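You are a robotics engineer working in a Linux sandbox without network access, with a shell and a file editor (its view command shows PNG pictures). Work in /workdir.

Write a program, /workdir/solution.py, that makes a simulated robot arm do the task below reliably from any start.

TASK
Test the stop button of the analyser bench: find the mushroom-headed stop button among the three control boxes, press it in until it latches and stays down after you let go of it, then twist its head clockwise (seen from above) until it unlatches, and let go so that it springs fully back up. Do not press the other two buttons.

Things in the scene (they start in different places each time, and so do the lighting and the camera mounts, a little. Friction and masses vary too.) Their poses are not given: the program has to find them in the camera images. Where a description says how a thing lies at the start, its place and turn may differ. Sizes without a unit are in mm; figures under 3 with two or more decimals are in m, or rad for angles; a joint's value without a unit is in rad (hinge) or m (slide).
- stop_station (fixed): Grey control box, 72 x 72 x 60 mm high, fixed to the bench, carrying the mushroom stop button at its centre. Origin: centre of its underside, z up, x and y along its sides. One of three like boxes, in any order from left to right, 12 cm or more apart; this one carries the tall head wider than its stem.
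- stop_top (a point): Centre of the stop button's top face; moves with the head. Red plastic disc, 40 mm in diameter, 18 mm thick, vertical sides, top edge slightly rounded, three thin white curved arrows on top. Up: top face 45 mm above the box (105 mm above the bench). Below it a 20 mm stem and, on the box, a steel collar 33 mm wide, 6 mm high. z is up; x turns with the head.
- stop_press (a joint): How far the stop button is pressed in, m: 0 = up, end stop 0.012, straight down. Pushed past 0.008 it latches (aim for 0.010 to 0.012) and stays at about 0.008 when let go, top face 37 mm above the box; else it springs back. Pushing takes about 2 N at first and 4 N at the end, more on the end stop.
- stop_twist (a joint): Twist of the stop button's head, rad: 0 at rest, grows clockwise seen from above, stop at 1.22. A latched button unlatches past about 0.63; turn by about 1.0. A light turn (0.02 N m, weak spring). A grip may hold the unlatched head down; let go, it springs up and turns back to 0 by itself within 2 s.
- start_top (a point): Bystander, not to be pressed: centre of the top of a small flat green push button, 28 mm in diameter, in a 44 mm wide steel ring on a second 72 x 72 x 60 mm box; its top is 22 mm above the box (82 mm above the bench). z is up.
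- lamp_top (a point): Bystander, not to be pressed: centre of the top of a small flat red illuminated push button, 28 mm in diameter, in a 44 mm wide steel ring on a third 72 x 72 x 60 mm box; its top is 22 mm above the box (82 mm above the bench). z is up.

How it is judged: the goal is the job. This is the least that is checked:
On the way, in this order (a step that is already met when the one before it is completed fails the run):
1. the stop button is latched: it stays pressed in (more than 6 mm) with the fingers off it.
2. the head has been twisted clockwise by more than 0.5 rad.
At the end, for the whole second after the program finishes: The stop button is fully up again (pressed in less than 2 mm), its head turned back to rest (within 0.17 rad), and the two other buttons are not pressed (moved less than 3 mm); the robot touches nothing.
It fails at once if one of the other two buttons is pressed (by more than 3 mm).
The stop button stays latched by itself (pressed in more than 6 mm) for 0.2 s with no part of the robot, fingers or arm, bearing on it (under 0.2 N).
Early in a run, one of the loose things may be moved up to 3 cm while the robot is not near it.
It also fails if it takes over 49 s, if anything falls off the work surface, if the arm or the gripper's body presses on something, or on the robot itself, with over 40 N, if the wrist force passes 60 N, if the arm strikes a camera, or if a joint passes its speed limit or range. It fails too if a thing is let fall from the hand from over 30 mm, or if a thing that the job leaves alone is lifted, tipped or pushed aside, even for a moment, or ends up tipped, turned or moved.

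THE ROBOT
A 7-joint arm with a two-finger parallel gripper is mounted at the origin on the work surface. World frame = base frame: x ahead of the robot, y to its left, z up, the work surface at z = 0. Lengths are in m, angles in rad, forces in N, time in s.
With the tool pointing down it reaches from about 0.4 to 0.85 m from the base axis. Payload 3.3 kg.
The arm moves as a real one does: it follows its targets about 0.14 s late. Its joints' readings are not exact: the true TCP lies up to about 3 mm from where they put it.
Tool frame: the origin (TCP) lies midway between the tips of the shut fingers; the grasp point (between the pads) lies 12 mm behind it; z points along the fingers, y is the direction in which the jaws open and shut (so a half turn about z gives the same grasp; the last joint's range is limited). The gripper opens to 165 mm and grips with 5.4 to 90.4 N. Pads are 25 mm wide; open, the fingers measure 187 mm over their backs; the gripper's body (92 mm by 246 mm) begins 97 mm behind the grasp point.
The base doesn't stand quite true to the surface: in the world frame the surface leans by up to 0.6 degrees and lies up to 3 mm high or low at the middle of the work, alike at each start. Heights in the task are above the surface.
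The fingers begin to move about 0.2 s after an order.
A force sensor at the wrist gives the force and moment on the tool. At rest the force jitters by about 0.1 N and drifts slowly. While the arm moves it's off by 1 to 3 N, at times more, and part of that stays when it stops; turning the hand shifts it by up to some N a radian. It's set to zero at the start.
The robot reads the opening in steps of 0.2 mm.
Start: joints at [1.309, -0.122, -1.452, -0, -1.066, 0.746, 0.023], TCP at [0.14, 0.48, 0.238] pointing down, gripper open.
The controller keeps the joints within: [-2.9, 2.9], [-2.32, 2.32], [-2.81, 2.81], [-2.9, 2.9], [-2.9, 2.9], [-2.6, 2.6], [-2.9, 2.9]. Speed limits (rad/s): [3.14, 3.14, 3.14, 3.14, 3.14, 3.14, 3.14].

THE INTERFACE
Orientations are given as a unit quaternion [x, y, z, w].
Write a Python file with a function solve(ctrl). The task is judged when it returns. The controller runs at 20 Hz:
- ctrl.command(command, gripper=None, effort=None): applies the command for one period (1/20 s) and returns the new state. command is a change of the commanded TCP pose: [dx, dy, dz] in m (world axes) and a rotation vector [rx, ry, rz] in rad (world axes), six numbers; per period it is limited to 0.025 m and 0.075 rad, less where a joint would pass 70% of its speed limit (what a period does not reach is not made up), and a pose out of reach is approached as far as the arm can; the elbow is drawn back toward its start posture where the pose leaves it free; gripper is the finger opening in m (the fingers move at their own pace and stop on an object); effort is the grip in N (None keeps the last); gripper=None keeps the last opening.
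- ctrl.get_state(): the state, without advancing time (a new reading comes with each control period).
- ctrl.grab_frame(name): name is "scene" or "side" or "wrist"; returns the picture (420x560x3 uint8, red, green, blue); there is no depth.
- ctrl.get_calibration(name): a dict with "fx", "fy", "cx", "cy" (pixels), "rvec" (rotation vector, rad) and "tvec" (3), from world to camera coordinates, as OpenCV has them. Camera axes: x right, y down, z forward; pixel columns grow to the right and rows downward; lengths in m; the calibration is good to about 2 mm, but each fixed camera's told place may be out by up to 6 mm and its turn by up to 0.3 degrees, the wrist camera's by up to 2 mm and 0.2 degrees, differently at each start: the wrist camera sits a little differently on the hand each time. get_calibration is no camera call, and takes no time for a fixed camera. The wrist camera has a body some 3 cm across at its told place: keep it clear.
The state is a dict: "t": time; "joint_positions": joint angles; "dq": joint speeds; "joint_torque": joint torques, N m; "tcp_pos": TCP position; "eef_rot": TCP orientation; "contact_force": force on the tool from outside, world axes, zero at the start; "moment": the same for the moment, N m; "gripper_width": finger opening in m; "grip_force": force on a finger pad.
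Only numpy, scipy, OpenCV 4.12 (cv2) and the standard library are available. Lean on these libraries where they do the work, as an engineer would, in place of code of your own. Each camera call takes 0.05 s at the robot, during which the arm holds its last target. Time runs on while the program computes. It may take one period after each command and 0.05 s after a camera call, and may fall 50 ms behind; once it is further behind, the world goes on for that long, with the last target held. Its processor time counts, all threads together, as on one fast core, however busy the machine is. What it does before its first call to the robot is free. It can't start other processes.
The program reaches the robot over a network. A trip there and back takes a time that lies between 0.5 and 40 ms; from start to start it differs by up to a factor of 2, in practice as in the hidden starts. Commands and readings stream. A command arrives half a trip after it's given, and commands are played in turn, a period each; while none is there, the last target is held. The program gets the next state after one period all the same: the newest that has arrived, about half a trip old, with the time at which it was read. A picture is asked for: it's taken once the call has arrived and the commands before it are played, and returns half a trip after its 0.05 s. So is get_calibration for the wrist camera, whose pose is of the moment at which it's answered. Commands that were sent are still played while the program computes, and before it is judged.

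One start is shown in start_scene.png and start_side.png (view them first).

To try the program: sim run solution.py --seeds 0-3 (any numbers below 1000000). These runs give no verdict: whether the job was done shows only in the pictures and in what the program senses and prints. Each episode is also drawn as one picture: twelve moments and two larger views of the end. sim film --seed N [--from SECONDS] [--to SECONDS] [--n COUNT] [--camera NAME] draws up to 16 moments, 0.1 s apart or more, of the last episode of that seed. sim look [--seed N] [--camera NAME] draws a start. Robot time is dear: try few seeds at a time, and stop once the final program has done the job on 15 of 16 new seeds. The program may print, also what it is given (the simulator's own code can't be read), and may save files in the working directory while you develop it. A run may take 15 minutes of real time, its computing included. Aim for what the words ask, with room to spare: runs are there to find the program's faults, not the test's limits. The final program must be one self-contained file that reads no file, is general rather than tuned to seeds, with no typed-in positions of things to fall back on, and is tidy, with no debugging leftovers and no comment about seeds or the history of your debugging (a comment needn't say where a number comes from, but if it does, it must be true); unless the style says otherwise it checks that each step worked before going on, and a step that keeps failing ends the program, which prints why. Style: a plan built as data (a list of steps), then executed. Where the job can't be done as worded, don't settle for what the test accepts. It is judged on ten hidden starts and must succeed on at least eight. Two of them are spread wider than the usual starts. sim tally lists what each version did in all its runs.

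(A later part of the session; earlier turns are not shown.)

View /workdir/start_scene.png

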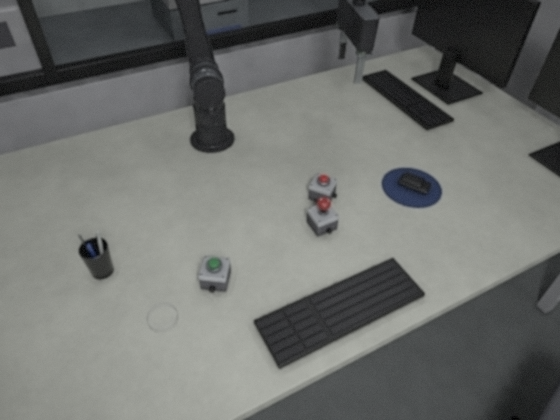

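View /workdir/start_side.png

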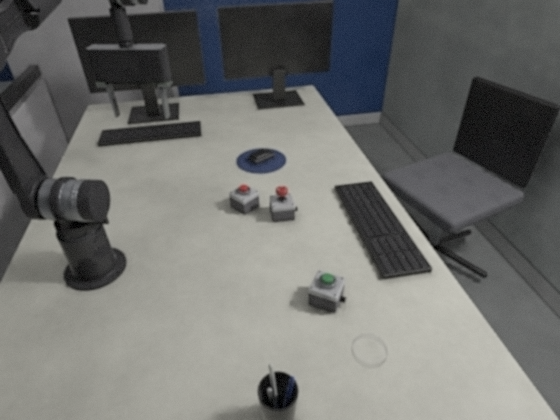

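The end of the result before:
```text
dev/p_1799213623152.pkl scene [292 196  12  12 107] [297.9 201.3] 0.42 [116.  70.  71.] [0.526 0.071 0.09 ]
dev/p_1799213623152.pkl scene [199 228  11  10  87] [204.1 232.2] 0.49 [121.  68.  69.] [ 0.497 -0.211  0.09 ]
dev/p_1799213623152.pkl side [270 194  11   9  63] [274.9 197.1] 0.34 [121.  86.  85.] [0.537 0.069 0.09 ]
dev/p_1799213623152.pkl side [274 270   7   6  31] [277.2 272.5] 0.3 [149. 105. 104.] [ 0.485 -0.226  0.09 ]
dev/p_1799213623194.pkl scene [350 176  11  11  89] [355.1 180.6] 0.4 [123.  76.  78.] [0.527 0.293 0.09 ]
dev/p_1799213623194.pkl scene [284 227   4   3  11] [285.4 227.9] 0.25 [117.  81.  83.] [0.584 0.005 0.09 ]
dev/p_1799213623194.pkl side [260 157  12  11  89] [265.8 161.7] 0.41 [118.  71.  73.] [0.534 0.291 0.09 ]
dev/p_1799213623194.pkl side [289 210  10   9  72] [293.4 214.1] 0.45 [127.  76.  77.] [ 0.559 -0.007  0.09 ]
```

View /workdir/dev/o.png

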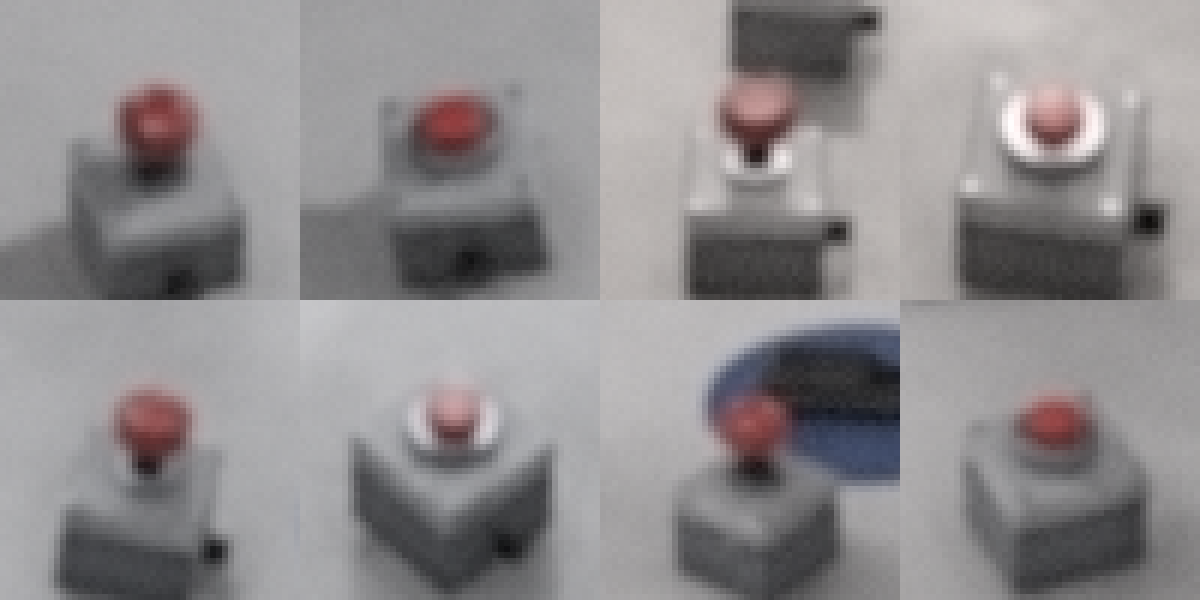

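```bash
cd /workdir; cat > dev/probe2.py <<'E'
import numpy as np, cv2, pickle, time
from scipy.spatial.transform import Rotation as R
def down(yaw): return R.from_euler('z',yaw)*R.from_euler('x',np.pi)
def red(im):
    x=cv2.GaussianBlur(im.astype(np.float32),(0,0),.7); return x[...,0]-x[...,1:].max(2)
def rays(im,c):
    k,l,st,ce=cv2.connectedComponentsWithStats((red(im)>18).astype(np.uint8))
    Rm=R.from_rotvec(c['rvec']).as_matrix(); C=-Rm.T@c['tvec']
    return [(st[i,4],C,Rm.T@[(ce[i,0]-c['cx'])/c['fx'],(ce[i,1]-c['cy'])/c['fy'],1]) for i in range(1,k) if st[i,4]>8]
def solve(ctrl):
    np.set_printoptions(precision=4,suppress=True)
    log=[];fr=[]
    S={'s':ctrl.get_state()}; S['p']=S['s']['tcp_pos'].copy(); S['r']=R.from_quat(S['s']['eef_rot'])
    def step(p,r,tag='',**k):
        S['s']=ctrl.command(np.r_[p-S['p'],(r*S['r'].inv()).as_rotvec()],**k); S['p']=p;S['r']=r
        log.append(dict(S['s'],cp=p,cr=r.as_quat(),tag=tag))
    def move(p,r,tag='',v=.3,**k):
        p0,r0=S['p'],S['r']; w=(r*r0.inv()).as_rotvec()
        n=int(max(np.linalg.norm(p-p0)/v,np.linalg.norm(w)/1.3,.3)*1.57*20)+1
        for i in range(1,n+1):
            a=.5-.5*np.cos(np.pi*i/n); step(p0+a*(p-p0),R.from_rotvec(a*w)*r0,tag,**k)
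        for i in range(10): step(p,r,tag+'_hold')
        s=S['s'];print(tag,round(s['t'],2),'err',(s['tcp_pos']-p)*1e3,(R.from_quat(s['eef_rot'])*r.inv()).as_rotvec(),s['joint_positions'],s['contact_force'])
    def shot(n):
        im=ctrl.grab_frame(n);c=ctrl.get_calibration(n);fr.append((n,im,c,S['s']));return im,c
    a=max(rays(*shot('scene')),key=lambda b:b[0]); shot('side')
    h=a[1]+a[2]*(.096-a[1][2])/a[2][2]; print(h)
    az=np.arctan2(h[1],h[0]); est=[]
    for dy in (0,-1.2,1.2):
        r=down(az+np.pi+dy); p=np.r_[h[:2],.16]-r.apply([-.081,.023,0])
        move(p,r,'view')
        b=max(rays(*shot('wrist')),key=lambda b:b[0]); e=b[1]+b[2]*(.105-b[1][2])/b[2][2]; print(e,b[0]); est.append(e)
    h=np.mean(est[1:],0)
    r=down(az+np.pi)
    move(np.r_[h[:2],.16],r,'over'); shot('wrist')
    move(np.r_[h[:2],.118],r,'near',gripper=0.,effort=20); 
    for i in range(20): step(S['p'],r,'wait')
    shot('wrist')
    f0=S['s']['contact_force'][2]
    while S['s']['contact_force'][2]-f0<9 and S['p'][2]>.08: step(S['p']-[0,0,.0004],r,'press')
    for i in range(8): step(S['p'],r,'hold')
    for i in range(40): step(S['p']+[0,0,.0005],r,'up')
    r=down(az+np.pi+1.2); move(np.r_[h[:2],.16]-r.apply([-.081,.023,0]),r,'view');shot('wrist')
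    pickle.dump((log,fr),open('dev/q_%d.pkl'%int(time.time()*1000),'wb'))
E
sim run dev/probe2.py --seeds 1-1; ls dev pics
```

```text
seed 1: ran (21.27 s)
  peaks (forces smoothed over 0.04 s; joint_speed as a share of its limit): {'wrist_N': 12.83, 'joint_speed': 0.46}
  printed:
    [0.5286 0.2899 0.096 ]
    view 2.8 err [1.0194 1.9524 2.6527] [ 0.0006 -0.0043  0.0008] [ 0.4837 -0.0661 -1.5476 -0.0015 -1.0062  0.6498 -0.019 ] [-1.4543  1.1116  0.0423]
    [0.5302 0.2899 0.105 ] 1675
    view 4.81 err [1.8999 0.1588 2.6347] [-0.0034 -0.0018 -0.0031] [ 0.6452  0.0222 -1.4655 -0.0039 -0.9752  0.6793  1.3463] [-1.5678  0.485  -0.1121]
    [0.5308 0.289  0.105 ] 1753
    view 8.26 err [1.8087 0.2    2.6321] [ 0.0038 -0.0011 -0.0018] [ 0.3777  0.1302 -1.3581  0.0032 -0.9353  0.7156 -1.3219] [0.3295 0.1835 0.0591]
    [0.529  0.2893 0.105 ] 1695
    over 10.26 err [1.8702 0.1312 2.6127] [ 0.0006 -0.004  -0.0036] [ 0.5186  0.1358 -1.3525 -0.0015 -0.9332  0.7163  0.0203] [-0.6156 -0.2277 -0.1781]
    near 11.32 err [1.93   0.2413 2.5982] [ 0.0003 -0.0041 -0.0024] [ 0.519   0.1482 -1.4184 -0.0018 -0.912   0.6593  0.0196] [-0.5944 -0.1572 -0.0022]
    view 19.92 err [1.5167 0.9833 2.7766] [ 0.0043 -0.0012 -0.0012] [ 0.3768  0.1328 -1.3549  0.0036 -0.9361  0.715  -1.3235] [0.3634 0.1012 0.0515]
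seed 1 drawn, picture: /workdir/pics/film_3_1.png
1 run
dev:
a1.py
o.png
p_1799213623152.pkl
p_1799213623194.pkl
probe.py
probe2.py
q_1799213746467.pkl

pics:
film_3_1.png
look_1.png
look_2.png
look_3.png
look_4.png
```

```bash
cd /workdir; cat > dev/a2.py <<'E'
import pickle,glob,cv2,numpy as np
np.set_printoptions(precision=2,suppress=True,linewidth=200)
log,fr=pickle.load(open(sorted(glob.glob('dev/q_*.pkl'))[-1],'rb'))
w=[f[1] for f in fr if f[0]=='wrist']
cv2.imwrite('dev/o.png',np.vstack([np.hstack(w[:3]),np.hstack(w[3:6])])[...,::-1])
for i,l in enumerate(log):
    if l['tag'] in('press','hold','up','near','near_hold','wait') or i<60: print(l['tag'],round(l['t'],3),l['cp']*1e3,(l['tcp_pos']-l['cp'])*1e3,l['contact_force'],round(l['gripper_width']*1e3,1),round(l['grip_force'],1))
E
python3 dev/a2.py
```

View /workdir/dev/o.png

View /workdir/pics/film_3_1.png

```text
view 0.15 [139.08 479.33 235.76] [-0.42  0.31  0.1 ] [ 0.   -0.15  0.03] 165.3 0.0
view 0.2 [140.34 478.38 235.47] [-1.68  1.26  0.38] [-0.13 -0.19 -0.21] 165.3 0.0
view 0.25 [142.43 476.8  234.99] [-3.47  2.75  0.87] [-0.46  0.3  -0.65] 165.3 0.0
view 0.3 [145.34 474.61 234.32] [-5.33  4.5   1.76] [-0.59  0.67  0.2 ] 165.3 0.0
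view 0.35 [149.06 471.8  233.47] [-7.23  6.2   2.74] [-0.66  0.36  0.38] 165.3 0.0
view 0.4 [153.57 468.4  232.43] [-9.05  8.03  3.62] [-0.49  0.54  0.62] 165.3 0.0
view 0.45 [158.84 464.43 231.22] [-10.76   9.54   4.38] [-0.86  0.56  0.35] 165.3 0.0
view 0.5 [164.85 459.9  229.84] [-12.4   10.88   5.05] [-0.64  0.97  0.57] 165.3 0.0
view 0.55 [171.57 454.83 228.3 ] [-14.    12.16   5.66] [-0.3   1.14  0.6 ] 165.3 0.0
view 0.6 [178.96 449.26 226.6 ] [-15.55  13.41   6.22] [-0.48  0.58  0.02] 165.3 0.0
view 0.65 [186.98 443.21 224.75] [-17.06  14.61   6.73] [-0.41  0.47 -0.59] 165.3 0.0
view 0.7 [195.6  436.7  222.77] [-18.56  15.81   7.2 ] [-0.32  0.24 -0.75] 165.3 0.0
view 0.75 [204.77 429.79 220.66] [-20.03  16.97   7.61] [-0.26  0.77 -1.25] 165.3 0.0
view 0.8 [214.44 422.49 218.44] [-21.4   18.06   7.98] [-0.7  -0.17  0.13] 165.3 0.0
view 0.85 [224.57 414.85 216.11] [-22.67  19.07   8.32] [-0.97 -0.08 -0.24] 165.3 0.0
view 0.9 [235.1  406.91 213.69] [-23.82  19.98   8.62] [-0.52  0.49  0.06] 165.3 0.0
view 0.95 [245.98 398.71 211.19] [-24.85  20.8    8.89] [-0.32  0.23 -0.02] 165.3 0.0
view 1.0 [257.16 390.28 208.62] [-25.75  21.51   9.12] [-0.49 -0.26  0.84] 165.3 0.0
view 1.05 [268.57 381.67 205.99] [-26.5   22.11   9.31] [-1.21 -0.12  0.75] 165.3 0.0
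view 1.1 [280.16 372.93 203.33] [-27.12  22.6    9.47] [-1.35  0.09 -0.15] 165.3 0.0
view 1.15 [291.87 364.1  200.64] [-27.65  22.89   9.58] [-1.28 -0.38 -1.13] 165.3 0.0
view 1.2 [303.63 355.22 197.93] [-28.17  22.86   9.61] [-0.35  0.1  -0.42] 165.3 0.0
view 1.25 [315.4  346.35 195.22] [-28.69  22.55   9.56] [-0.43 -0.16  0.08] 165.3 0.0
view 1.3 [327.11 337.52 192.53] [-28.91  22.38   9.78] [-0.8  -0.12  0.69] 165.3 0.0
view 1.35 [338.7  328.78 189.87] [-28.85  22.24  10.36] [-0.55 -0.25  0.55] 165.3 0.0
view 1.4 [350.11 320.17 187.24] [-28.55  22.07  10.64] [ 0.26  0.12 -0.31] 165.3 0.0
view 1.45 [361.29 311.74 184.68] [-28.13  21.78  10.71] [ 0.73  0.53 -0.46] 165.3 0.0
view 1.5 [372.17 303.54 182.17] [-27.57  21.34  10.67] [-0.4  -0.31 -0.34] 165.3 0.0
view 1.55 [382.7  295.6  179.75] [-26.84  20.76  10.5 ] [-0.44  0.28  0.43] 165.3 0.0
view 1.6 [392.83 287.96 177.42] [-26.03  19.88   9.86] [-0.73  1.18 -0.72] 165.3 0.0
view 1.65 [402.5  280.66 175.2 ] [-25.45  18.43   8.74] [-0.9   0.89 -0.57] 165.3 0.0
view 1.7 [411.67 273.74 173.09] [-24.65  16.72   7.73] [-1.25 -0.81 -0.8 ] 165.3 0.0
view 1.75 [420.29 267.24 171.11] [-23.21  14.98   7.12] [-0.88  0.1  -0.67] 165.3 0.0
view 1.8 [428.31 261.19 169.26] [-21.75  13.62   6.71] [-1.05  0.44  0.71] 165.3 0.0
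view 1.85 [435.7  255.62 167.57] [-20.32  12.44   6.33] [ 0.21 -0.1   1.39] 165.3 0.0
view 1.9 [442.42 250.55 166.02] [-18.79  11.2    5.95] [ 0.09 -0.19  0.53] 165.3 0.0
view 1.95 [448.43 246.02 164.64] [-17.16   9.86   5.54] [ 0.53  0.05 -0.54] 165.3 0.0
view 2.0 [453.7  242.05 163.43] [-15.42   8.45   5.11] [-0.19 -0.35 -0.43] 165.3 0.0
view 2.05 [458.21 238.65 162.39] [-13.57   7.01   4.68] [-0.42 -0.63 -0.11] 165.3 0.0
view 2.1 [461.92 235.84 161.54] [-11.4    5.84   4.36] [-0.25 -0.44 -0.24] 165.3 0.0
view 2.15 [464.84 233.64 160.87] [-9.03  4.8   4.12] [-0.1   0.21 -0.43] 165.3 0.0
view 2.2 [466.93 232.07 160.39] [-6.63  3.75  3.86] [ 0.33 -0.21 -0.71] 165.3 0.0
view 2.25 [468.19 231.12 160.1 ] [-4.26  2.64  3.52] [ 0.48 -0.22 -0.36] 165.3 0.0
view 2.3 [468.61 230.8  160.  ] [-1.94  1.45  3.14] [ 0.24 -0.24 -0.12] 165.3 0.0
view_hold 2.35 [468.61 230.8  160.  ] [-0.08  0.51  2.81] [-0.09 -0.35 -0.11] 165.3 0.0
view_hold 2.4 [468.61 230.8  160.  ] [0.98 0.06 2.64] [-0.35 -0.39  0.1 ] 165.3 0.0
view_hold 2.45 [468.61 230.8  160.  ] [ 1.51 -0.05  2.58] [-0.57 -0.16 -0.08] 165.3 0.0
view_hold 2.5 [468.61 230.8  160.  ] [ 1.77 -0.    2.6 ] [-0.69 -0.02 -0.12] 165.3 0.0
view_hold 2.55 [468.61 230.8  160.  ] [1.88 0.11 2.62] [-0.8  -0.05 -0.16] 165.3 0.0
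view_hold 2.6 [468.61 230.8  160.  ] [1.89 0.3  2.65] [-0.74 -0.1  -0.24] 165.3 0.0
view_hold 2.65 [468.61 230.8  160.  ] [1.74 0.58 2.67] [-0.77  0.01  0.06] 165.3 0.0
view_hold 2.7 [468.61 230.8  160.  ] [1.54 0.94 2.67] [-0.82 -0.2   0.03] 165.3 0.0
view_hold 2.75 [468.61 230.8  160.  ] [1.3  1.4  2.66] [-0.66 -0.25 -0.01] 165.3 0.0
view_hold 2.8 [468.61 230.8  160.  ] [1.02 1.95 2.65] [-1.45  1.11  0.04] 165.3 0.0
view 2.908 [468.56 231.08 160.  ] [1.25 1.26 2.63] [-0.88 -0.22 -0.11] 165.3 0.0
view 2.958 [468.41 231.9  160.  ] [1.49 0.24 2.62] [-1.04 -0.28 -0.01] 165.3 0.0
view 3.008 [468.17 233.25 160.  ] [ 1.72 -1.15  2.62] [-1.03 -0.1  -0.06] 165.3 0.0
view 3.058 [467.83 235.13 160.  ] [ 2.   -3.02  2.63] [-0.64 -0.51 -0.06] 165.3 0.0
view 3.108 [467.4 237.5 160. ] [ 2.27 -5.25  2.63] [-0.58 -0.59 -0.26] 165.3 0.0
view 3.158 [466.89 240.34 160.  ] [ 2.52 -7.73  2.63] [-0.37 -0.61 -0.12] 165.3 0.0
near 10.367 [529.91 289.17 158.97] [1.84 0.2  3.64] [-0.74 -0.34 -0.18] 165.3 0.0
near 10.417 [529.91 289.17 155.99] [1.83 0.22 6.61] [-0.64 -0.2  -0.16] 165.3 0.0
near 10.467 [529.91 289.17 151.34] [ 1.8   0.22 11.17] [-0.68 -0.29  0.6 ] 165.3 0.0
near 10.517 [529.91 289.17 145.49] [ 1.92  0.24 15.84] [-0.48 -0.66  1.52] 165.3 0.0
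near 10.567 [529.91 289.17 139.  ] [ 2.21  0.38 18.93] [-0.66 -0.12  0.77] 159.6 0.0
near 10.617 [529.91 289.17 132.51] [ 2.49  0.56 20.24] [-0.06 -0.22  0.47] 148.9 0.0
near 10.667 [529.91 289.17 126.66] [ 2.56  0.6  19.82] [-0.93 -0.1   0.38] 136.4 0.0
near 10.717 [529.91 289.17 122.01] [ 2.4   0.51 17.83] [-0.88 -0.45  0.14] 123.7 0.0
near 10.767 [529.91 289.17 119.03] [ 2.04  0.31 14.49] [-1.13  0.14 -0.84] 110.4 0.0
near 10.817 [529.91 289.17 118.  ] [ 1.64  0.08 10.14] [-1.18  0.41 -1.06] 97.3 0.0
near_hold 10.867 [529.91 289.17 118.  ] [ 1.31 -0.11  6.23] [-1.24 -0.07 -1.07] 84.0 0.0
near_hold 10.917 [529.91 289.17 118.  ] [ 1.09 -0.23  3.98] [-0.62 -0.02 -0.88] 70.7 0.0
near_hold 10.967 [529.91 289.17 118.  ] [ 1.02 -0.27  3.05] [-0.77 -0.11 -0.33] 57.6 0.0
near_hold 11.017 [529.91 289.17 118.  ] [ 1.26 -0.14  2.78] [-0.74 -0.15 -0.06] 44.3 0.0
near_hold 11.067 [529.91 289.17 118.  ] [1.6  0.06 2.72] [-0.7  -0.03  0.04] 31.0 0.0
near_hold 11.117 [529.91 289.17 118.  ] [1.82 0.18 2.7 ] [-0.56 -0.1  -0.04] 17.7 0.0
near_hold 11.167 [529.91 289.17 118.  ] [1.89 0.22 2.68] [-0.46 -0.3  -0.08] 6.6 0.0
near_hold 11.217 [529.91 289.17 118.  ] [1.91 0.23 2.65] [-0.57 -0.09  0.1 ] 2.3 0.0
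near_hold 11.267 [529.91 289.17 118.  ] [1.92 0.24 2.62] [-0.64 -0.19 -0.23] 0.8 0.0
near_hold 11.317 [529.91 289.17 118.  ] [1.93 0.24 2.6 ] [-0.59 -0.16 -0.  ] 0.5 0.0
wait 11.367 [529.91 289.17 118.  ] [1.93 0.24 2.57] [-0.57 -0.19 -0.11] 0.5 0.0
wait 11.417 [529.91 289.17 118.  ] [1.93 0.24 2.55] [-0.67 -0.22 -0.13] 0.5 0.0
wait 11.467 [529.91 289.17 118.  ] [1.94 0.25 2.53] [-0.47 -0.23 -0.15] 0.5 0.0
wait 11.517 [529.91 289.17 118.  ] [1.94 0.24 2.52] [-0.57 -0.29 -0.  ] 0.5 0.0
wait 11.567 [529.91 289.17 118.  ] [1.94 0.25 2.51] [-0.64 -0.28 -0.29] 0.5 0.0
wait 11.617 [529.91 289.17 118.  ] [1.95 0.25 2.51] [-0.72 -0.19 -0.2 ] 0.5 0.0
wait 11.667 [529.91 289.17 118.  ] [1.95 0.26 2.51] [-0.6  -0.35 -0.26] 0.5 0.0
wait 11.717 [529.91 289.17 118.  ] [1.96 0.26 2.5 ] [-0.6  -0.34 -0.1 ] 0.5 0.0
wait 11.767 [529.91 289.17 118.  ] [1.96 0.26 2.5 ] [-0.57 -0.27 -0.05] 0.5 0.0
wait 11.817 [529.91 289.17 118.  ] [1.97 0.27 2.5 ] [-0.63 -0.32 -0.18] 0.5 0.0
wait 11.867 [529.91 289.17 118.  ] [1.98 0.27 2.5 ] [-0.63 -0.23 -0.16] 0.5 0.0
wait 11.917 [529.91 289.17 118.  ] [1.98 0.27 2.5 ] [-0.8  -0.21 -0.13] 0.5 0.0
wait 11.967 [529.91 289.17 118.  ] [1.99 0.27 2.5 ] [-0.56 -0.33 -0.13] 0.5 0.0
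wait 12.017 [529.91 289.17 118.  ] [1.99 0.28 2.5 ] [-0.6  -0.28 -0.07] 0.5 0.0
wait 12.067 [529.91 289.17 118.  ] [2.   0.28 2.51] [-0.56 -0.51 -0.1 ] 0.5 0.0
wait 12.117 [529.91 289.17 118.  ] [2.   0.28 2.5 ] [-0.63 -0.29 -0.07] 0.5 0.0
wait 12.167 [529.91 289.17 118.  ] [2.01 0.29 2.51] [-0.69 -0.34 -0.15] 0.5 0.0
wait 12.217 [529.91 289.17 118.  ] [2.01 0.29 2.5 ] [-0.5  -0.26 -0.11] 0.5 0.0
wait 12.267 [529.91 289.17 118.  ] [2.01 0.29 2.5 ] [-0.58 -0.29 -0.24] 0.5 0.0
wait 12.317 [529.91 289.17 118.  ] [2.02 0.29 2.5 ] [-0.65 -0.25 -0.06] 0.5 0.0
press 12.417 [529.91 289.17 117.6 ] [2.03 0.29 2.91] [-0.61 -0.47 -0.  ] 0.5 0.0
press 12.467 [529.91 289.17 117.2 ] [2.05 0.31 3.29] [-0.55 -0.24  0.2 ] 0.5 0.0
press 12.517 [529.91 289.17 116.8 ] [2.03 0.3  3.51] [-0.74 -0.14  0.31] 0.5 0.0
press 12.567 [529.91 289.17 116.4 ] [1.96 0.26 3.65] [-0.57 -0.22  0.2 ] 0.5 0.0
press 12.617 [529.91 289.17 116.  ] [1.89 0.22 3.75] [-0.56 -0.14  0.28] 0.5 0.0
press 12.667 [529.91 289.17 115.6 ] [1.81 0.17 3.82] [-0.71 -0.08  0.33] 0.5 0.0
press 12.717 [529.91 289.17 115.2 ] [1.73 0.13 3.9 ] [-0.91 -0.23  0.34] 0.5 0.0
press 12.767 [529.91 289.17 114.8 ] [1.66 0.08 3.98] [-0.99 -0.28  0.32] 0.5 0.0
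press 12.817 [529.91 289.17 114.4 ] [1.58 0.05 4.05] [-0.66 -0.1   0.11] 0.5 0.0
press 12.867 [529.91 289.17 114.  ] [1.51 0.   4.13] [-0.65 -0.14  0.01] 0.5 0.0
press 12.917 [529.91 289.17 113.6 ] [ 1.44 -0.04  4.19] [-0.66 -0.13  0.38] 0.5 0.0
press 12.967 [529.91 289.17 113.2 ] [ 1.37 -0.08  4.17] [-0.72 -0.12  0.26] 0.5 0.0
press 13.017 [529.91 289.17 112.8 ] [ 1.43 -0.05  4.1 ] [-0.72 -0.51  0.14] 0.5 0.0
press 13.067 [529.91 289.17 112.4 ] [1.53 0.01 4.03] [-0.6  -0.24  0.19] 0.5 0.0
press 13.117 [529.91 289.17 112.  ] [1.6  0.05 3.95] [-0.6  -0.04  0.16] 0.5 0.0
press 13.167 [529.91 289.17 111.6 ] [1.65 0.08 3.88] [-0.77 -0.    0.3 ] 0.5 0.0
press 13.217 [529.91 289.17 111.2 ] [1.69 0.1  3.81] [-0.49 -0.41  0.38] 0.5 0.0
press 13.267 [529.91 289.17 110.8 ] [1.72 0.12 3.76] [-0.5   0.13  0.05] 0.5 0.0
press 13.317 [529.91 289.17 110.4 ] [1.74 0.13 3.71] [-0.57  0.08  0.17] 0.5 0.0
press 13.367 [529.91 289.17 110.  ] [1.76 0.15 3.68] [-0.45 -0.09  0.3 ] 0.5 0.0
press 13.417 [529.91 289.17 109.6 ] [1.78 0.16 3.66] [-0.71 -0.27  0.11] 0.5 0.0
press 13.467 [529.91 289.17 109.2 ] [1.79 0.17 3.65] [-0.56 -0.25  0.3 ] 0.5 0.0
press 13.517 [529.91 289.17 108.8 ] [1.8  0.17 3.63] [-0.63  0.04  0.24] 0.5 0.0
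press 13.567 [529.91 289.17 108.4 ] [1.81 0.17 3.63] [-0.56 -0.21  0.23] 0.5 0.0
press 13.617 [529.91 289.17 108.  ] [1.81 0.18 3.63] [-0.71 -0.23 -0.07] 0.5 0.0
press 13.667 [529.91 289.17 107.6 ] [1.82 0.18 3.63] [-0.37 -0.14  0.08] 0.5 0.0
press 13.717 [529.91 289.17 107.2 ] [1.82 0.18 3.63] [-0.91 -0.24 -0.13] 0.5 0.0
press 13.767 [529.91 289.17 106.8 ] [1.83 0.18 3.63] [-0.46 -0.06 -0.12] 0.5 0.0
press 13.817 [529.91 289.17 106.4 ] [1.83 0.19 3.63] [-0.4  -0.22 -0.29] 0.5 0.0
press 13.867 [529.91 289.17 106.  ] [1.83 0.18 3.64] [-0.44  0.06 -0.2 ] 0.5 0.0
press 13.917 [529.91 289.17 105.6 ] [1.83 0.19 3.64] [-0.88 -0.01  1.25] 0.5 1.0
press 13.967 [529.91 289.17 105.2 ] [1.87 0.21 3.9 ] [-1.29 -0.15  1.78] 0.5 0.9
press 14.017 [529.91 289.17 104.8 ] [1.87 0.22 4.05] [-1.14 -0.29  1.74] 0.5 1.0
press 14.067 [529.91 289.17 104.4 ] [1.88 0.24 4.11] [-1.42 -0.24  3.1 ] 0.5 1.6
press 14.117 [529.91 289.17 104.  ] [1.9  0.25 4.25] [-1.41 -0.26  3.33] 0.5 1.7
press 14.167 [529.91 289.17 103.6 ] [1.91 0.25 4.29] [-1.37 -0.24  3.86] 0.5 1.7
press 14.217 [529.91 289.17 103.2 ] [1.91 0.25 4.26] [-1.46 -0.25  3.64] 0.5 1.8
press 14.267 [529.91 289.17 102.8 ] [1.91 0.25 4.21] [-1.59 -0.27  3.97] 0.5 1.9
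press 14.317 [529.91 289.17 102.4 ] [1.91 0.26 4.16] [-1.87 -0.22  4.08] 0.5 2.0
press 14.367 [529.91 289.17 102.  ] [1.91 0.26 4.11] [-1.9  -0.24  4.31] 0.5 2.2
press 14.417 [529.91 289.17 101.6 ] [1.9  0.27 4.07] [-1.92 -0.32  4.77] 0.5 2.6
press 14.467 [529.91 289.17 101.2 ] [1.96 0.31 4.15] [-1.37  0.02  3.16] 0.5 1.3
press 14.517 [529.91 289.17 100.8 ] [1.91 0.29 3.8 ] [-1.49  0.04  2.73] 0.5 1.5
press 14.567 [529.91 289.17 100.4 ] [1.9  0.28 3.61] [-1.51 -0.07  2.89] 0.5 1.5
press 14.617 [529.91 289.17 100.  ] [1.9  0.28 3.55] [-1.25  0.07  2.98] 0.5 1.6
press 14.667 [529.91 289.17  99.6 ] [1.9  0.28 3.54] [-1.15 -0.05  3.21] 0.5 1.6
press 14.717 [529.91 289.17  99.2 ] [1.9  0.28 3.57] [-1.28 -0.11  3.37] 0.5 1.6
press 14.767 [529.91 289.17  98.8 ] [1.9  0.28 3.59] [-1.15  0.02  3.31] 0.5 1.7
press 14.817 [529.91 289.17  98.4 ] [1.9  0.29 3.63] [-1.3  -0.2   3.33] 0.5 1.7
press 14.867 [529.91 289.17  98.  ] [1.9  0.29 3.65] [-1.4  -0.01  3.48] 0.5 1.7
press 14.917 [529.91 289.17  97.6 ] [1.9  0.28 3.67] [-1.67  0.01  2.89] 0.5 0.9
press 14.967 [529.91 289.17  97.2 ] [1.85 0.25 3.62] [-1.27 -0.08  3.35] 0.5 1.6
press 15.017 [529.91 289.17  96.8 ] [1.85 0.25 3.63] [-1.27 -0.53  3.45] 0.5 1.7
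press 15.067 [529.91 289.17  96.4 ] [1.85 0.25 3.65] [-1.3  -0.14  3.58] 0.5 1.7
press 15.117 [529.91 289.17  96.  ] [1.86 0.26 3.68] [-1.57 -0.26  3.58] 0.5 1.7
press 15.167 [529.91 289.17  95.6 ] [1.85 0.26 3.69] [-1.49 -0.28  3.62] 0.5 1.8
press 15.217 [529.91 289.17  95.2 ] [1.85 0.27 3.71] [-1.45 -0.2   3.46] 0.5 1.8
press 15.267 [529.91 289.17  94.8 ] [1.85 0.28 3.71] [-1.44  0.01  3.65] 0.5 1.8
press 15.317 [529.91 289.17  94.4 ] [1.85 0.28 3.73] [-1.23 -0.    3.45] 0.5 1.9
press 15.367 [529.91 289.17  94.  ] [1.85 0.28 3.73] [-1.18 -0.43  3.95] 0.5 1.9
press 15.417 [529.91 289.17  93.6 ] [1.85 0.28 3.74] [-1.15 -0.29  4.03] 0.5 1.9
press 15.467 [529.91 289.17  93.2 ] [1.87 0.33 3.93] [-1.58 -0.35  6.62] 0.5 3.2
press 15.517 [529.91 289.17  92.8 ] [1.89 0.35 4.29] [-1.95 -0.38  8.29] 0.5 4.2
press 15.567 [529.91 289.17  92.4 ] [1.92 0.36 4.65] [-2.45 -0.55  9.84] 0.5 5.0
hold 15.617 [529.91 289.17  92.4 ] [1.94 0.39 4.61] [-2.76 -0.69 11.43] 0.5 5.8
hold 15.667 [529.91 289.17  92.4 ] [1.95 0.41 4.59] [-3.06 -0.82 12.15] 0.5 6.2
hold 15.717 [529.91 289.17  92.4 ] [1.96 0.42 4.58] [-2.97 -0.8  12.38] 0.5 6.3
hold 15.767 [529.91 289.17  92.4 ] [1.96 0.42 4.59] [-3.05 -0.78 12.53] 0.5 6.3
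hold 15.817 [529.91 289.17  92.4 ] [1.97 0.42 4.58] [-3.07 -0.9  12.44] 0.5 6.3
hold 15.867 [529.91 289.17  92.4 ] [1.97 0.42 4.58] [-3.2  -0.99 12.47] 0.5 6.3
hold 15.917 [529.91 289.17  92.4 ] [1.97 0.42 4.58] [-3.18 -0.74 12.57] 0.5 6.3
hold 15.967 [529.91 289.17  92.4 ] [1.97 0.42 4.58] [-3.28 -0.75 12.52] 0.5 6.3
up 16.017 [529.91 289.17  92.9 ] [1.97 0.43 4.08] [-3.14 -0.87 12.56] 0.5 6.3
up 16.067 [529.91 289.17  93.4 ] [1.97 0.42 3.58] [-3.3  -0.83 12.47] 0.5 6.3
up 16.117 [529.91 289.17  93.9 ] [1.97 0.42 3.08] [-3.27 -0.82 12.44] 0.5 6.3
up 16.167 [529.91 289.17  94.4 ] [1.97 0.42 2.58] [-3.17 -0.86 12.57] 0.5 6.3
up 16.217 [529.91 289.17  94.9 ] [1.97 0.42 2.08] [-3.21 -1.02 12.56] 0.5 6.3
up 16.267 [529.91 289.17  95.4 ] [1.97 0.42 1.58] [-3.36 -0.86 12.54] 0.5 6.3
up 16.317 [529.91 289.17  95.9 ] [1.93 0.4  1.09] [-2.86 -0.55 12.37] 0.5 6.2
up 16.367 [529.91 289.17  96.4 ] [1.9  0.38 0.6 ] [-2.61 -0.68 11.51] 0.5 5.8
up 16.417 [529.91 289.17  96.9 ] [1.87 0.36 0.15] [-2.08 -0.47  9.54] 0.5 4.8
up 16.467 [529.91 289.17  97.4 ] [ 1.85  0.33 -0.31] [-1.73 -0.45  7.74] 0.5 3.9
up 16.517 [529.91 289.17  97.9 ] [ 1.83  0.32 -0.76] [-1.51 -0.44  5.81] 0.5 3.0
up 16.567 [529.91 289.17  98.4 ] [ 1.8   0.3  -1.21] [-1.14 -0.35  4.03] 0.5 2.1
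up 16.617 [529.91 289.17  98.9 ] [ 1.77  0.28 -1.55] [-0.64 -0.04  3.53] 0.5 1.9
up 16.667 [529.91 289.17  99.4 ] [ 1.78  0.27 -1.54] [-0.81 -0.3   3.62] 0.5 1.9
up 16.717 [529.91 289.17  99.9 ] [ 1.78  0.27 -1.41] [-0.81 -0.08  3.63] 0.5 1.8
up 16.767 [529.91 289.17 100.4 ] [ 1.78  0.27 -1.26] [-0.72 -0.34  3.49] 0.5 1.7
up 16.817 [529.91 289.17 100.9 ] [ 1.79  0.27 -1.12] [-0.85 -0.2   3.19] 0.5 1.7
up 16.867 [529.91 289.17 101.4 ] [ 1.78  0.26 -0.89] [-0.44 -0.19  2.95] 0.5 1.6
up 16.917 [529.91 289.17 101.9 ] [ 1.79  0.26 -0.57] [-0.51 -0.36  1.23] 0.5 0.2
up 16.967 [529.91 289.17 102.4 ] [ 1.79  0.29 -0.72] [-0.73 -0.26 -0.09] 0.5 0.0
up 17.017 [529.91 289.17 102.9 ] [ 1.64  0.2  -0.79] [-0.65 -0.24 -0.28] 0.5 0.0
up 17.067 [529.91 289.17 103.4 ] [ 1.47  0.1  -0.59] [-0.93 -0.27 -0.34] 0.5 0.0
up 17.117 [529.91 289.17 103.9 ] [ 1.39  0.06 -0.26] [-0.69 -0.17 -0.22] 0.5 0.0
up 17.167 [529.91 289.17 104.4 ] [1.43 0.07 0.09] [-0.69 -0.09  0.02] 0.5 0.0
up 17.217 [529.91 289.17 104.9 ] [1.54 0.14 0.4 ] [-0.72 -0.04 -0.22] 0.5 0.0
up 17.267 [529.91 289.17 105.4 ] [1.63 0.19 0.67] [-0.7  -0.35 -0.2 ] 0.5 0.0
up 17.317 [529.91 289.17 105.9 ] [1.7  0.23 0.87] [-0.53 -0.31 -0.24] 0.5 0.0
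up 17.367 [529.91 289.17 106.4 ] [1.73 0.25 1.02] [-0.45 -0.43 -0.49] 0.5 0.0
up 17.417 [529.91 289.17 106.9 ] [1.76 0.26 1.13] [-0.73 -0.2  -0.25] 0.5 0.0
up 17.467 [529.91 289.17 107.4 ] [1.78 0.27 1.21] [-0.51 -0.18 -0.09] 0.5 0.0
up 17.517 [529.91 289.17 107.9 ] [1.78 0.27 1.26] [-0.44 -0.24 -0.22] 0.5 0.0
up 17.567 [529.91 289.17 108.4 ] [1.79 0.28 1.29] [-0.74 -0.16 -0.11] 0.5 0.0
up 17.617 [529.91 289.17 108.9 ] [1.79 0.28 1.31] [-0.78 -0.04 -0.22] 0.5 0.0
up 17.667 [529.91 289.17 109.4 ] [1.79 0.28 1.33] [-0.79 -0.17 -0.15] 0.5 0.0
up 17.717 [529.91 289.17 109.9 ] [1.8  0.29 1.34] [-0.56  0.12 -0.29] 0.5 0.0
up 17.767 [529.91 289.17 110.4 ] [1.8  0.29 1.34] [-0.89 -0.09 -0.13] 0.5 0.0
up 17.817 [529.91 289.17 110.9 ] [1.79 0.28 1.34] [-0.72 -0.02 -0.26] 0.5 0.0
up 17.867 [529.91 289.17 111.4 ] [1.8  0.29 1.34] [-0.37  0.02  0.04] 0.5 0.0
up 17.917 [529.91 289.17 111.9 ] [1.79 0.28 1.34] [-0.42  0.02 -0.07] 0.5 0.0
up 17.967 [529.91 289.17 112.4 ] [1.79 0.29 1.33] [-0.56  0.   -0.11] 0.5 0.0
```

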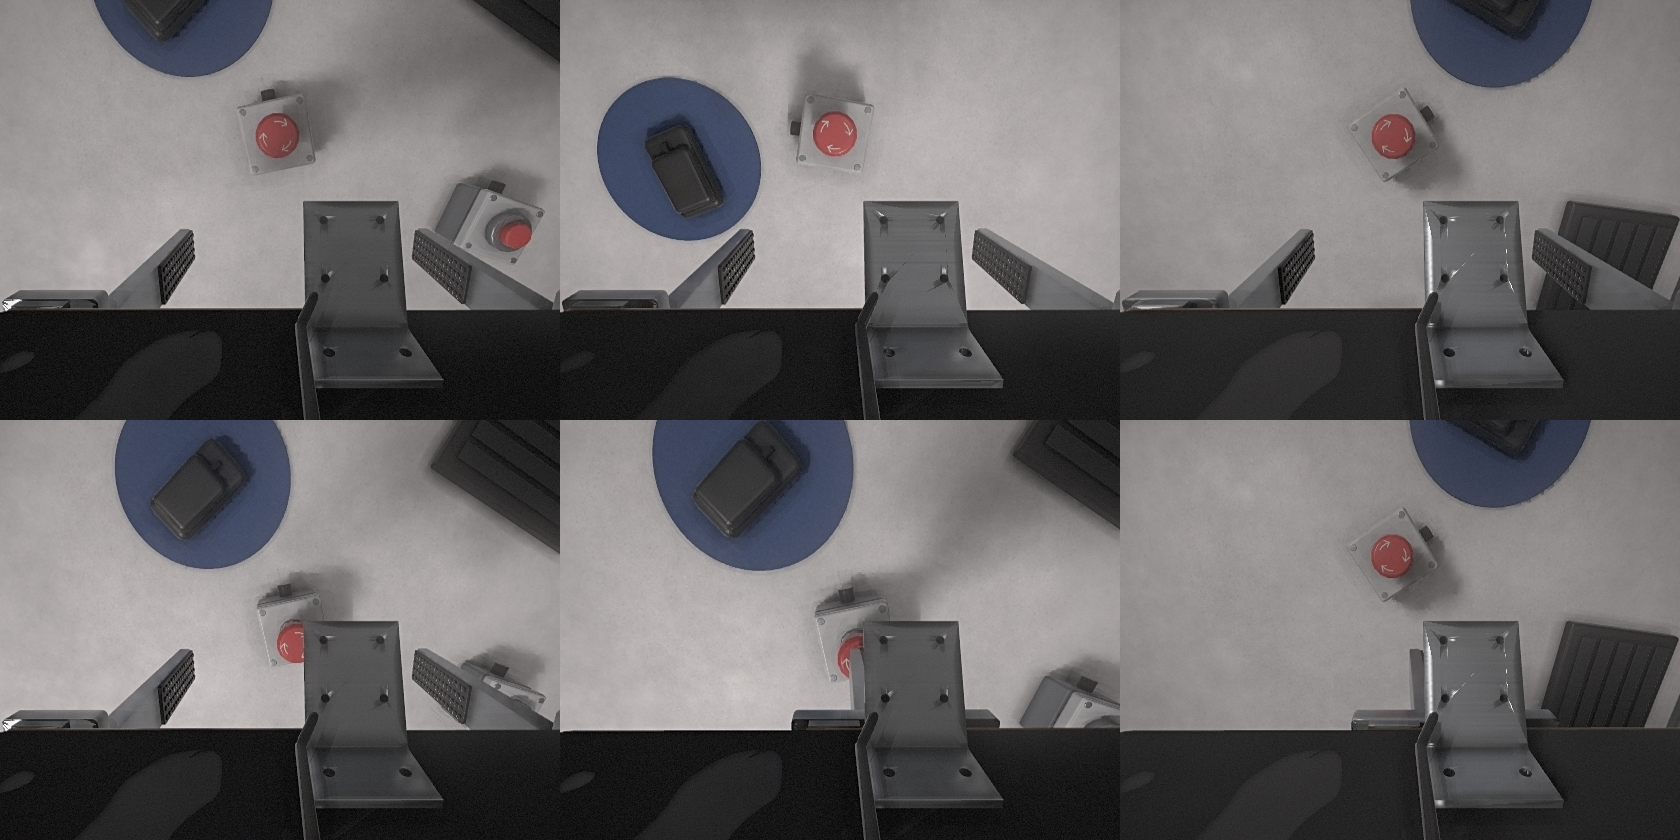

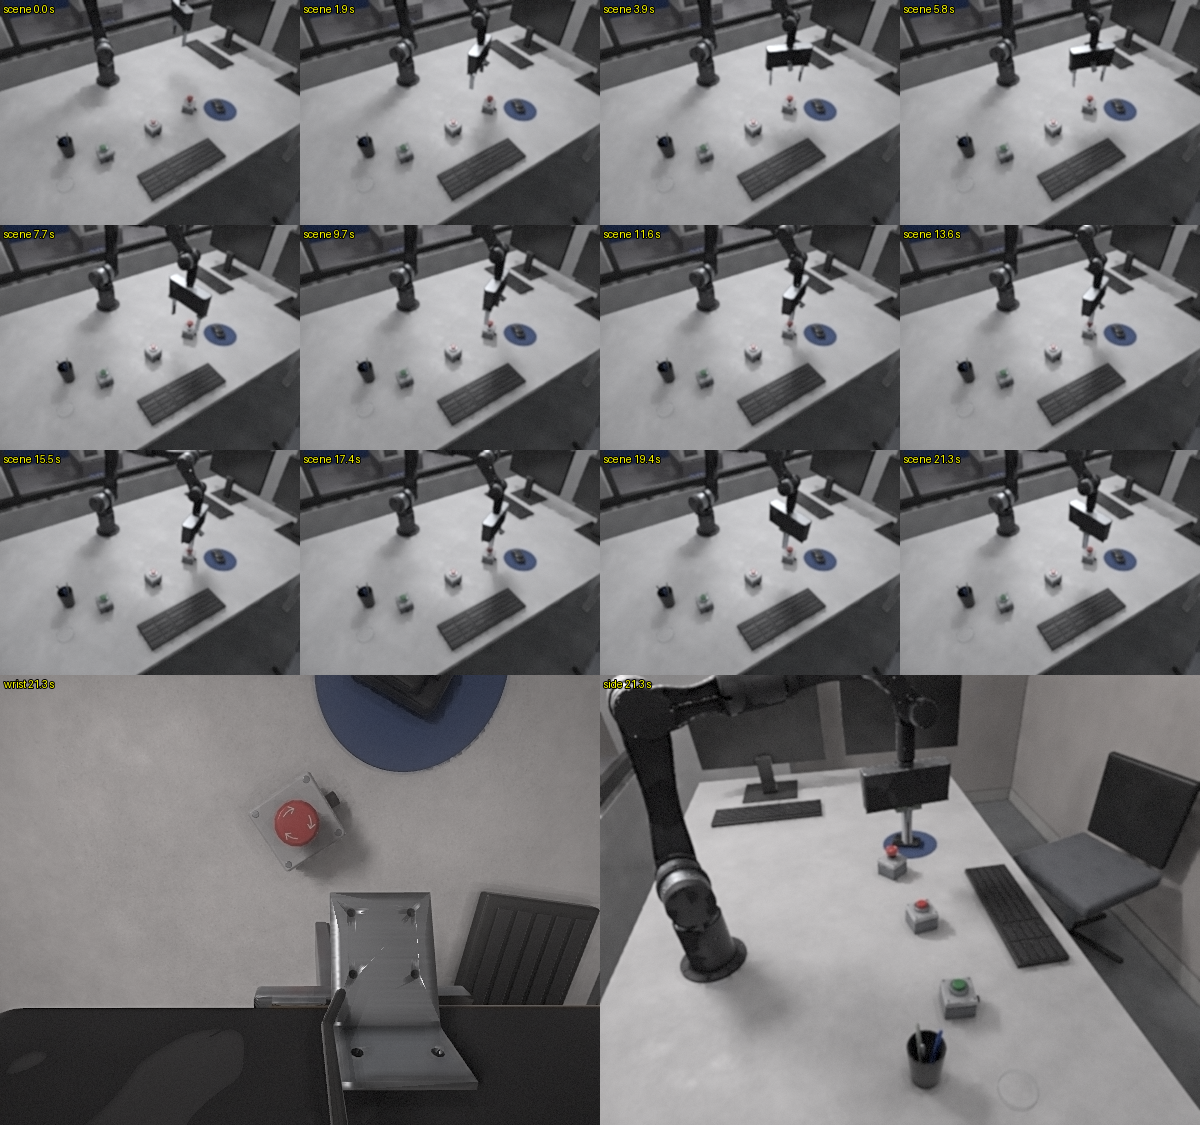

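```bash
cd /workdir; cat > dev/a3.py <<'E'
import pickle,glob,cv2,numpy as np
np.set_printoptions(precision=3,suppress=True,linewidth=200)
log,fr=pickle.load(open(sorted(glob.glob('dev/q_*.pkl'))[-1],'rb'))
for i,l in enumerate(log):
    if l['tag'] in('view_hold','over_hold') or 40<i<62: print(l['tag'],round(l['t'],2),((l['tcp_pos']-l['cp'])*1e3).round(2),l['joint_positions'],l['dq'])
w=[f[1] for f in fr if f[0]=='wrist'][0]
print(w[135,250:305:2].T)
E
python3 dev/a3.py
```

```text
view 2.2 [-6.63  3.75  3.86] [ 0.498 -0.082 -1.558 -0.002 -1.014  0.649 -0.02 ] [-0.155  0.112  0.073 -0.     0.056 -0.001  0.006]
view 2.25 [-4.26  2.64  3.52] [ 0.491 -0.076 -1.555 -0.002 -1.011  0.649 -0.019] [-0.118  0.091  0.06   0.     0.043 -0.     0.006]
view 2.3 [-1.94  1.45  3.14] [ 0.486 -0.072 -1.552 -0.002 -1.009  0.649 -0.019] [-0.083  0.068  0.045 -0.     0.033 -0.     0.004]
view_hold 2.35 [-0.08  0.51  2.81] [ 0.483 -0.07  -1.551 -0.002 -1.008  0.649 -0.019] [-0.049  0.043  0.03  -0.     0.02  -0.     0.002]
view_hold 2.4 [0.98 0.06 2.64] [ 0.481 -0.068 -1.549 -0.002 -1.007  0.649 -0.019] [-0.022  0.024  0.018  0.001  0.01  -0.001 -0.   ]
view_hold 2.45 [ 1.51 -0.05  2.58] [ 0.48  -0.067 -1.549 -0.002 -1.007  0.649 -0.019] [-0.007  0.012  0.011 -0.001  0.005 -0.    -0.   ]
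view_hold 2.5 [ 1.77 -0.    2.6 ] [ 0.48  -0.067 -1.548 -0.002 -1.007  0.649 -0.019] [-0.     0.007  0.006 -0.     0.004  0.    -0.   ]
view_hold 2.55 [1.88 0.11 2.62] [ 0.48  -0.066 -1.548 -0.002 -1.006  0.649 -0.019] [0.004 0.003 0.004 0.    0.003 0.    0.001]
view_hold 2.6 [1.89 0.3  2.65] [ 0.481 -0.066 -1.548 -0.002 -1.006  0.649 -0.019] [0.007 0.002 0.002 0.003 0.001 0.004 0.   ]
view_hold 2.65 [1.74 0.58 2.67] [ 0.481 -0.066 -1.548 -0.002 -1.006  0.649 -0.019] [ 0.011  0.001  0.002  0.003 -0.     0.003  0.   ]
view_hold 2.7 [1.54 0.94 2.67] [ 0.482 -0.066 -1.548 -0.002 -1.006  0.65  -0.019] [0.016 0.001 0.    0.002 0.001 0.002 0.   ]
view_hold 2.75 [1.3  1.4  2.66] [ 0.483 -0.066 -1.548 -0.002 -1.006  0.65  -0.019] [ 0.021  0.001  0.001  0.001 -0.     0.002  0.   ]
view_hold 2.8 [1.02 1.95 2.65] [ 0.484 -0.066 -1.548 -0.001 -1.006  0.65  -0.019] [-0.003  0.     0.001  0.027  0.001  0.002 -0.023]
view 2.91 [1.25 1.26 2.63] [ 0.483 -0.066 -1.548 -0.001 -1.006  0.65  -0.021] [-0.01   0.001  0.001 -0.    -0.001  0.001 -0.012]
view 2.96 [1.49 0.24 2.62] [ 0.482 -0.066 -1.548 -0.001 -1.006  0.65  -0.022] [-0.005  0.002  0.002 -0.     0.001  0.004  0.034]
view 3.01 [ 1.72 -1.15  2.62] [ 0.482 -0.066 -1.547 -0.001 -1.006  0.65  -0.016] [ 0.003  0.007  0.006 -0.     0.002  0.011  0.153]
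view 3.06 [ 2.   -3.02  2.63] [ 0.482 -0.065 -1.547 -0.001 -1.006  0.651 -0.006] [0.002 0.012 0.012 0.002 0.004 0.021 0.273]
view 3.11 [ 2.27 -5.25  2.63] [ 0.483 -0.064 -1.546 -0.001 -1.006  0.652  0.011] [0.013 0.02  0.018 0.    0.007 0.031 0.397]
view 3.16 [ 2.52 -7.73  2.63] [ 0.483 -0.063 -1.545 -0.001 -1.005  0.654  0.035] [ 0.022  0.027  0.024 -0.     0.011  0.038  0.537]
view 3.21 [  2.83 -10.06   2.6 ] [ 0.486 -0.062 -1.544 -0.002 -1.005  0.656  0.065] [0.079 0.035 0.031 0.005 0.01  0.011 0.673]
view 3.26 [  3.08 -11.06   2.59] [ 0.49  -0.06  -1.542 -0.002 -1.004  0.656  0.102] [ 0.102  0.042  0.038 -0.001  0.017  0.011  0.812]
view_hold 4.36 [ 2.29 -1.09  2.5 ] [ 0.642  0.021 -1.467 -0.002 -0.975  0.679  1.328] [ 0.029  0.02   0.02  -0.     0.006  0.008  0.249]
view_hold 4.41 [ 2.12 -0.44  2.5 ] [ 0.643  0.022 -1.466 -0.002 -0.975  0.679  1.337] [ 0.018  0.01   0.01  -0.003  0.003  0.006  0.134]
view_hold 4.46 [ 2.03 -0.18  2.52] [ 0.644  0.022 -1.466 -0.003 -0.975  0.679  1.342] [ 0.01   0.005  0.005 -0.007 -0.001  0.003  0.069]
view_hold 4.51 [ 2.01 -0.11  2.54] [ 0.644  0.022 -1.466 -0.003 -0.975  0.679  1.344] [ 0.007  0.001  0.002 -0.006  0.     0.002  0.033]
view_hold 4.56 [ 2.   -0.07  2.57] [ 0.644  0.022 -1.466 -0.003 -0.975  0.679  1.346] [ 0.005  0.001  0.002 -0.004 -0.     0.001  0.015]
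view_hold 4.61 [ 1.99 -0.02  2.6 ] [ 0.644  0.022 -1.466 -0.003 -0.975  0.679  1.346] [ 0.005  0.     0.    -0.003  0.001  0.     0.007]
view_hold 4.66 [1.97 0.02 2.61] [ 0.645  0.022 -1.466 -0.004 -0.975  0.679  1.346] [ 0.004  0.     0.001 -0.002 -0.    -0.     0.002]
view_hold 4.71 [1.94 0.07 2.62] [ 0.645  0.022 -1.466 -0.004 -0.975  0.679  1.346] [ 0.002 -0.001 -0.    -0.001  0.     0.001  0.   ]
view_hold 4.76 [1.92 0.12 2.63] [ 0.645  0.022 -1.466 -0.004 -0.975  0.679  1.346] [ 0.002 -0.     0.001 -0.001  0.     0.    -0.   ]
view_hold 4.81 [1.9  0.16 2.63] [ 0.645  0.022 -1.466 -0.004 -0.975  0.679  1.346] [ 0.003 -0.     0.    -0.001  0.     0.    -0.   ]
view_hold 7.81 [1.39 0.61 2.58] [ 0.38   0.13  -1.359  0.002 -0.935  0.715 -1.314] [-0.016  0.008  0.009  0.007  0.002  0.004 -0.116]
view_hold 7.86 [1.57 0.46 2.58] [ 0.379  0.13  -1.359  0.002 -0.935  0.715 -1.318] [-0.01   0.004  0.004  0.006  0.001  0.002 -0.061]
view_hold 7.91 [1.66 0.39 2.59] [ 0.379  0.13  -1.358  0.002 -0.935  0.716 -1.32 ] [-0.006  0.001  0.002  0.005  0.     0.002 -0.03 ]
view_hold 7.96 [1.7  0.35 2.6 ] [ 0.378  0.13  -1.358  0.003 -0.935  0.716 -1.321] [-0.005  0.     0.002  0.003  0.001  0.001 -0.013]
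view_hold 8.01 [1.73 0.33 2.61] [ 0.378  0.13  -1.358  0.003 -0.935  0.716 -1.322] [-0.004 -0.     0.001  0.003 -0.     0.    -0.004]
view_hold 8.06 [1.75 0.3  2.62] [ 0.378  0.13  -1.358  0.003 -0.935  0.716 -1.322] [-0.003 -0.     0.     0.002  0.    -0.    -0.001]
view_hold 8.11 [1.77 0.27 2.63] [ 0.378  0.13  -1.358  0.003 -0.935  0.716 -1.322] [-0.002  0.     0.     0.001  0.     0.001  0.001]
view_hold 8.16 [1.78 0.24 2.63] [ 0.378  0.13  -1.358  0.003 -0.935  0.716 -1.322] [-0.001  0.    -0.     0.001 -0.    -0.001 -0.   ]
view_hold 8.21 [1.8  0.21 2.63] [ 0.378  0.13  -1.358  0.003 -0.935  0.716 -1.322] [-0.001  0.    -0.001  0.     0.    -0.    -0.   ]
view_hold 8.26 [1.81 0.2  2.63] [ 0.378  0.13  -1.358  0.003 -0.935  0.716 -1.322] [-0.001  0.     0.     0.    -0.    -0.    -0.001]
over_hold 9.81 [ 2.26 -0.81  2.55] [ 0.515  0.135 -1.353  0.001 -0.933  0.716  0.003] [ 0.028  0.005  0.004 -0.003  0.001  0.002  0.241]
over_hold 9.86 [ 2.07 -0.36  2.56] [ 0.516  0.136 -1.353  0.    -0.933  0.716  0.012] [ 0.017  0.003  0.003 -0.009  0.     0.001  0.127]
over_hold 9.91 [ 2.01 -0.21  2.57] [ 0.517  0.136 -1.353 -0.    -0.933  0.716  0.017] [ 0.01   0.001  0.001 -0.009  0.     0.     0.063]
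over_hold 9.96 [ 2.   -0.16  2.59] [ 0.517  0.136 -1.353 -0.001 -0.933  0.716  0.019] [ 0.007  0.001  0.001 -0.006  0.001  0.001  0.029]
over_hold 10.01 [ 1.99 -0.12  2.59] [ 0.518  0.136 -1.353 -0.001 -0.933  0.716  0.02 ] [ 0.005  0.     0.001 -0.005  0.     0.     0.011]
over_hold 10.06 [ 1.97 -0.08  2.6 ] [ 0.518  0.136 -1.353 -0.001 -0.933  0.716  0.02 ] [ 0.005  0.     0.    -0.003  0.     0.001  0.004]
over_hold 10.11 [ 1.95 -0.02  2.61] [ 0.518  0.136 -1.353 -0.001 -0.933  0.716  0.02 ] [ 0.004  0.001 -0.    -0.002  0.     0.    -0.   ]
over_hold 10.16 [1.92 0.03 2.61] [ 0.518  0.136 -1.353 -0.001 -0.933  0.716  0.02 ] [ 0.003 -0.     0.001 -0.001  0.     0.001  0.   ]
over_hold 10.21 [1.89 0.08 2.61] [ 0.518  0.136 -1.353 -0.001 -0.933  0.716  0.02 ] [ 0.003 -0.     0.    -0.001  0.     0.     0.001]
over_hold 10.26 [1.87 0.13 2.61] [ 0.519  0.136 -1.353 -0.001 -0.933  0.716  0.02 ] [ 0.003  0.    -0.    -0.001  0.    -0.    -0.   ]
view_hold 19.47 [ 2.33 -0.92  2.24] [ 0.374  0.133 -1.356  0.002 -0.936  0.714 -1.304] [-0.026 -0.001  0.018  0.002 -0.004  0.014 -0.25 ]
view_hold 19.52 [ 2.52 -1.39  2.58] [ 0.374  0.133 -1.355  0.002 -0.936  0.714 -1.314] [-0.008  0.     0.008  0.003 -0.002  0.007 -0.137]
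view_hold 19.57 [ 2.48 -1.36  2.72] [ 0.373  0.133 -1.355  0.003 -0.936  0.715 -1.319] [ 0.002  0.001  0.003  0.006 -0.002  0.004 -0.071]
view_hold 19.62 [ 2.35 -1.13  2.77] [ 0.374  0.133 -1.355  0.003 -0.936  0.715 -1.321] [ 0.007  0.     0.001  0.003 -0.     0.003 -0.035]
view_hold 19.67 [ 2.2  -0.81  2.77] [ 0.374  0.133 -1.355  0.003 -0.936  0.715 -1.323] [ 0.012 -0.    -0.     0.001  0.     0.001 -0.016]
view_hold 19.72 [ 2.02 -0.36  2.78] [ 0.375  0.133 -1.355  0.003 -0.936  0.715 -1.323] [ 0.017 -0.    -0.     0.002 -0.001 -0.001 -0.007]
view_hold 19.77 [1.79 0.21 2.78] [ 0.376  0.133 -1.355  0.003 -0.936  0.715 -1.323] [ 0.022  0.     0.001  0.001  0.     0.    -0.003]
view_hold 19.82 [1.53 0.9  2.78] [ 0.377  0.133 -1.355  0.003 -0.936  0.715 -1.323] [ 0.016 -0.    -0.001  0.012  0.    -0.    -0.004]
view_hold 19.87 [1.47 1.07 2.77] [ 0.377  0.133 -1.355  0.004 -0.936  0.715 -1.323] [-0.008 -0.     0.     0.001 -0.001 -0.     0.   ]
view_hold 19.92 [1.52 0.98 2.78] [ 0.377  0.133 -1.355  0.004 -0.936  0.715 -1.323] [ 0.    -0.    -0.    -0.001  0.    -0.001 -0.   ]
[[139 141 157 122 142 140 150 159 128 134 136 134 133 132 129 127 124 123 124 120 118 115 116 104  80  97  90  92]
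 [135 134 134  72  79  89 114 122  79  73  72  71  70  70  68  67  64  64  66  64  64  62  66  61  53  85  85  88]
 [135 134 134  71  78  87 110 119  77  72  72  70  69  70  67  66  64  64  66  64  63  62  66  61  53  85  85  88]]
```

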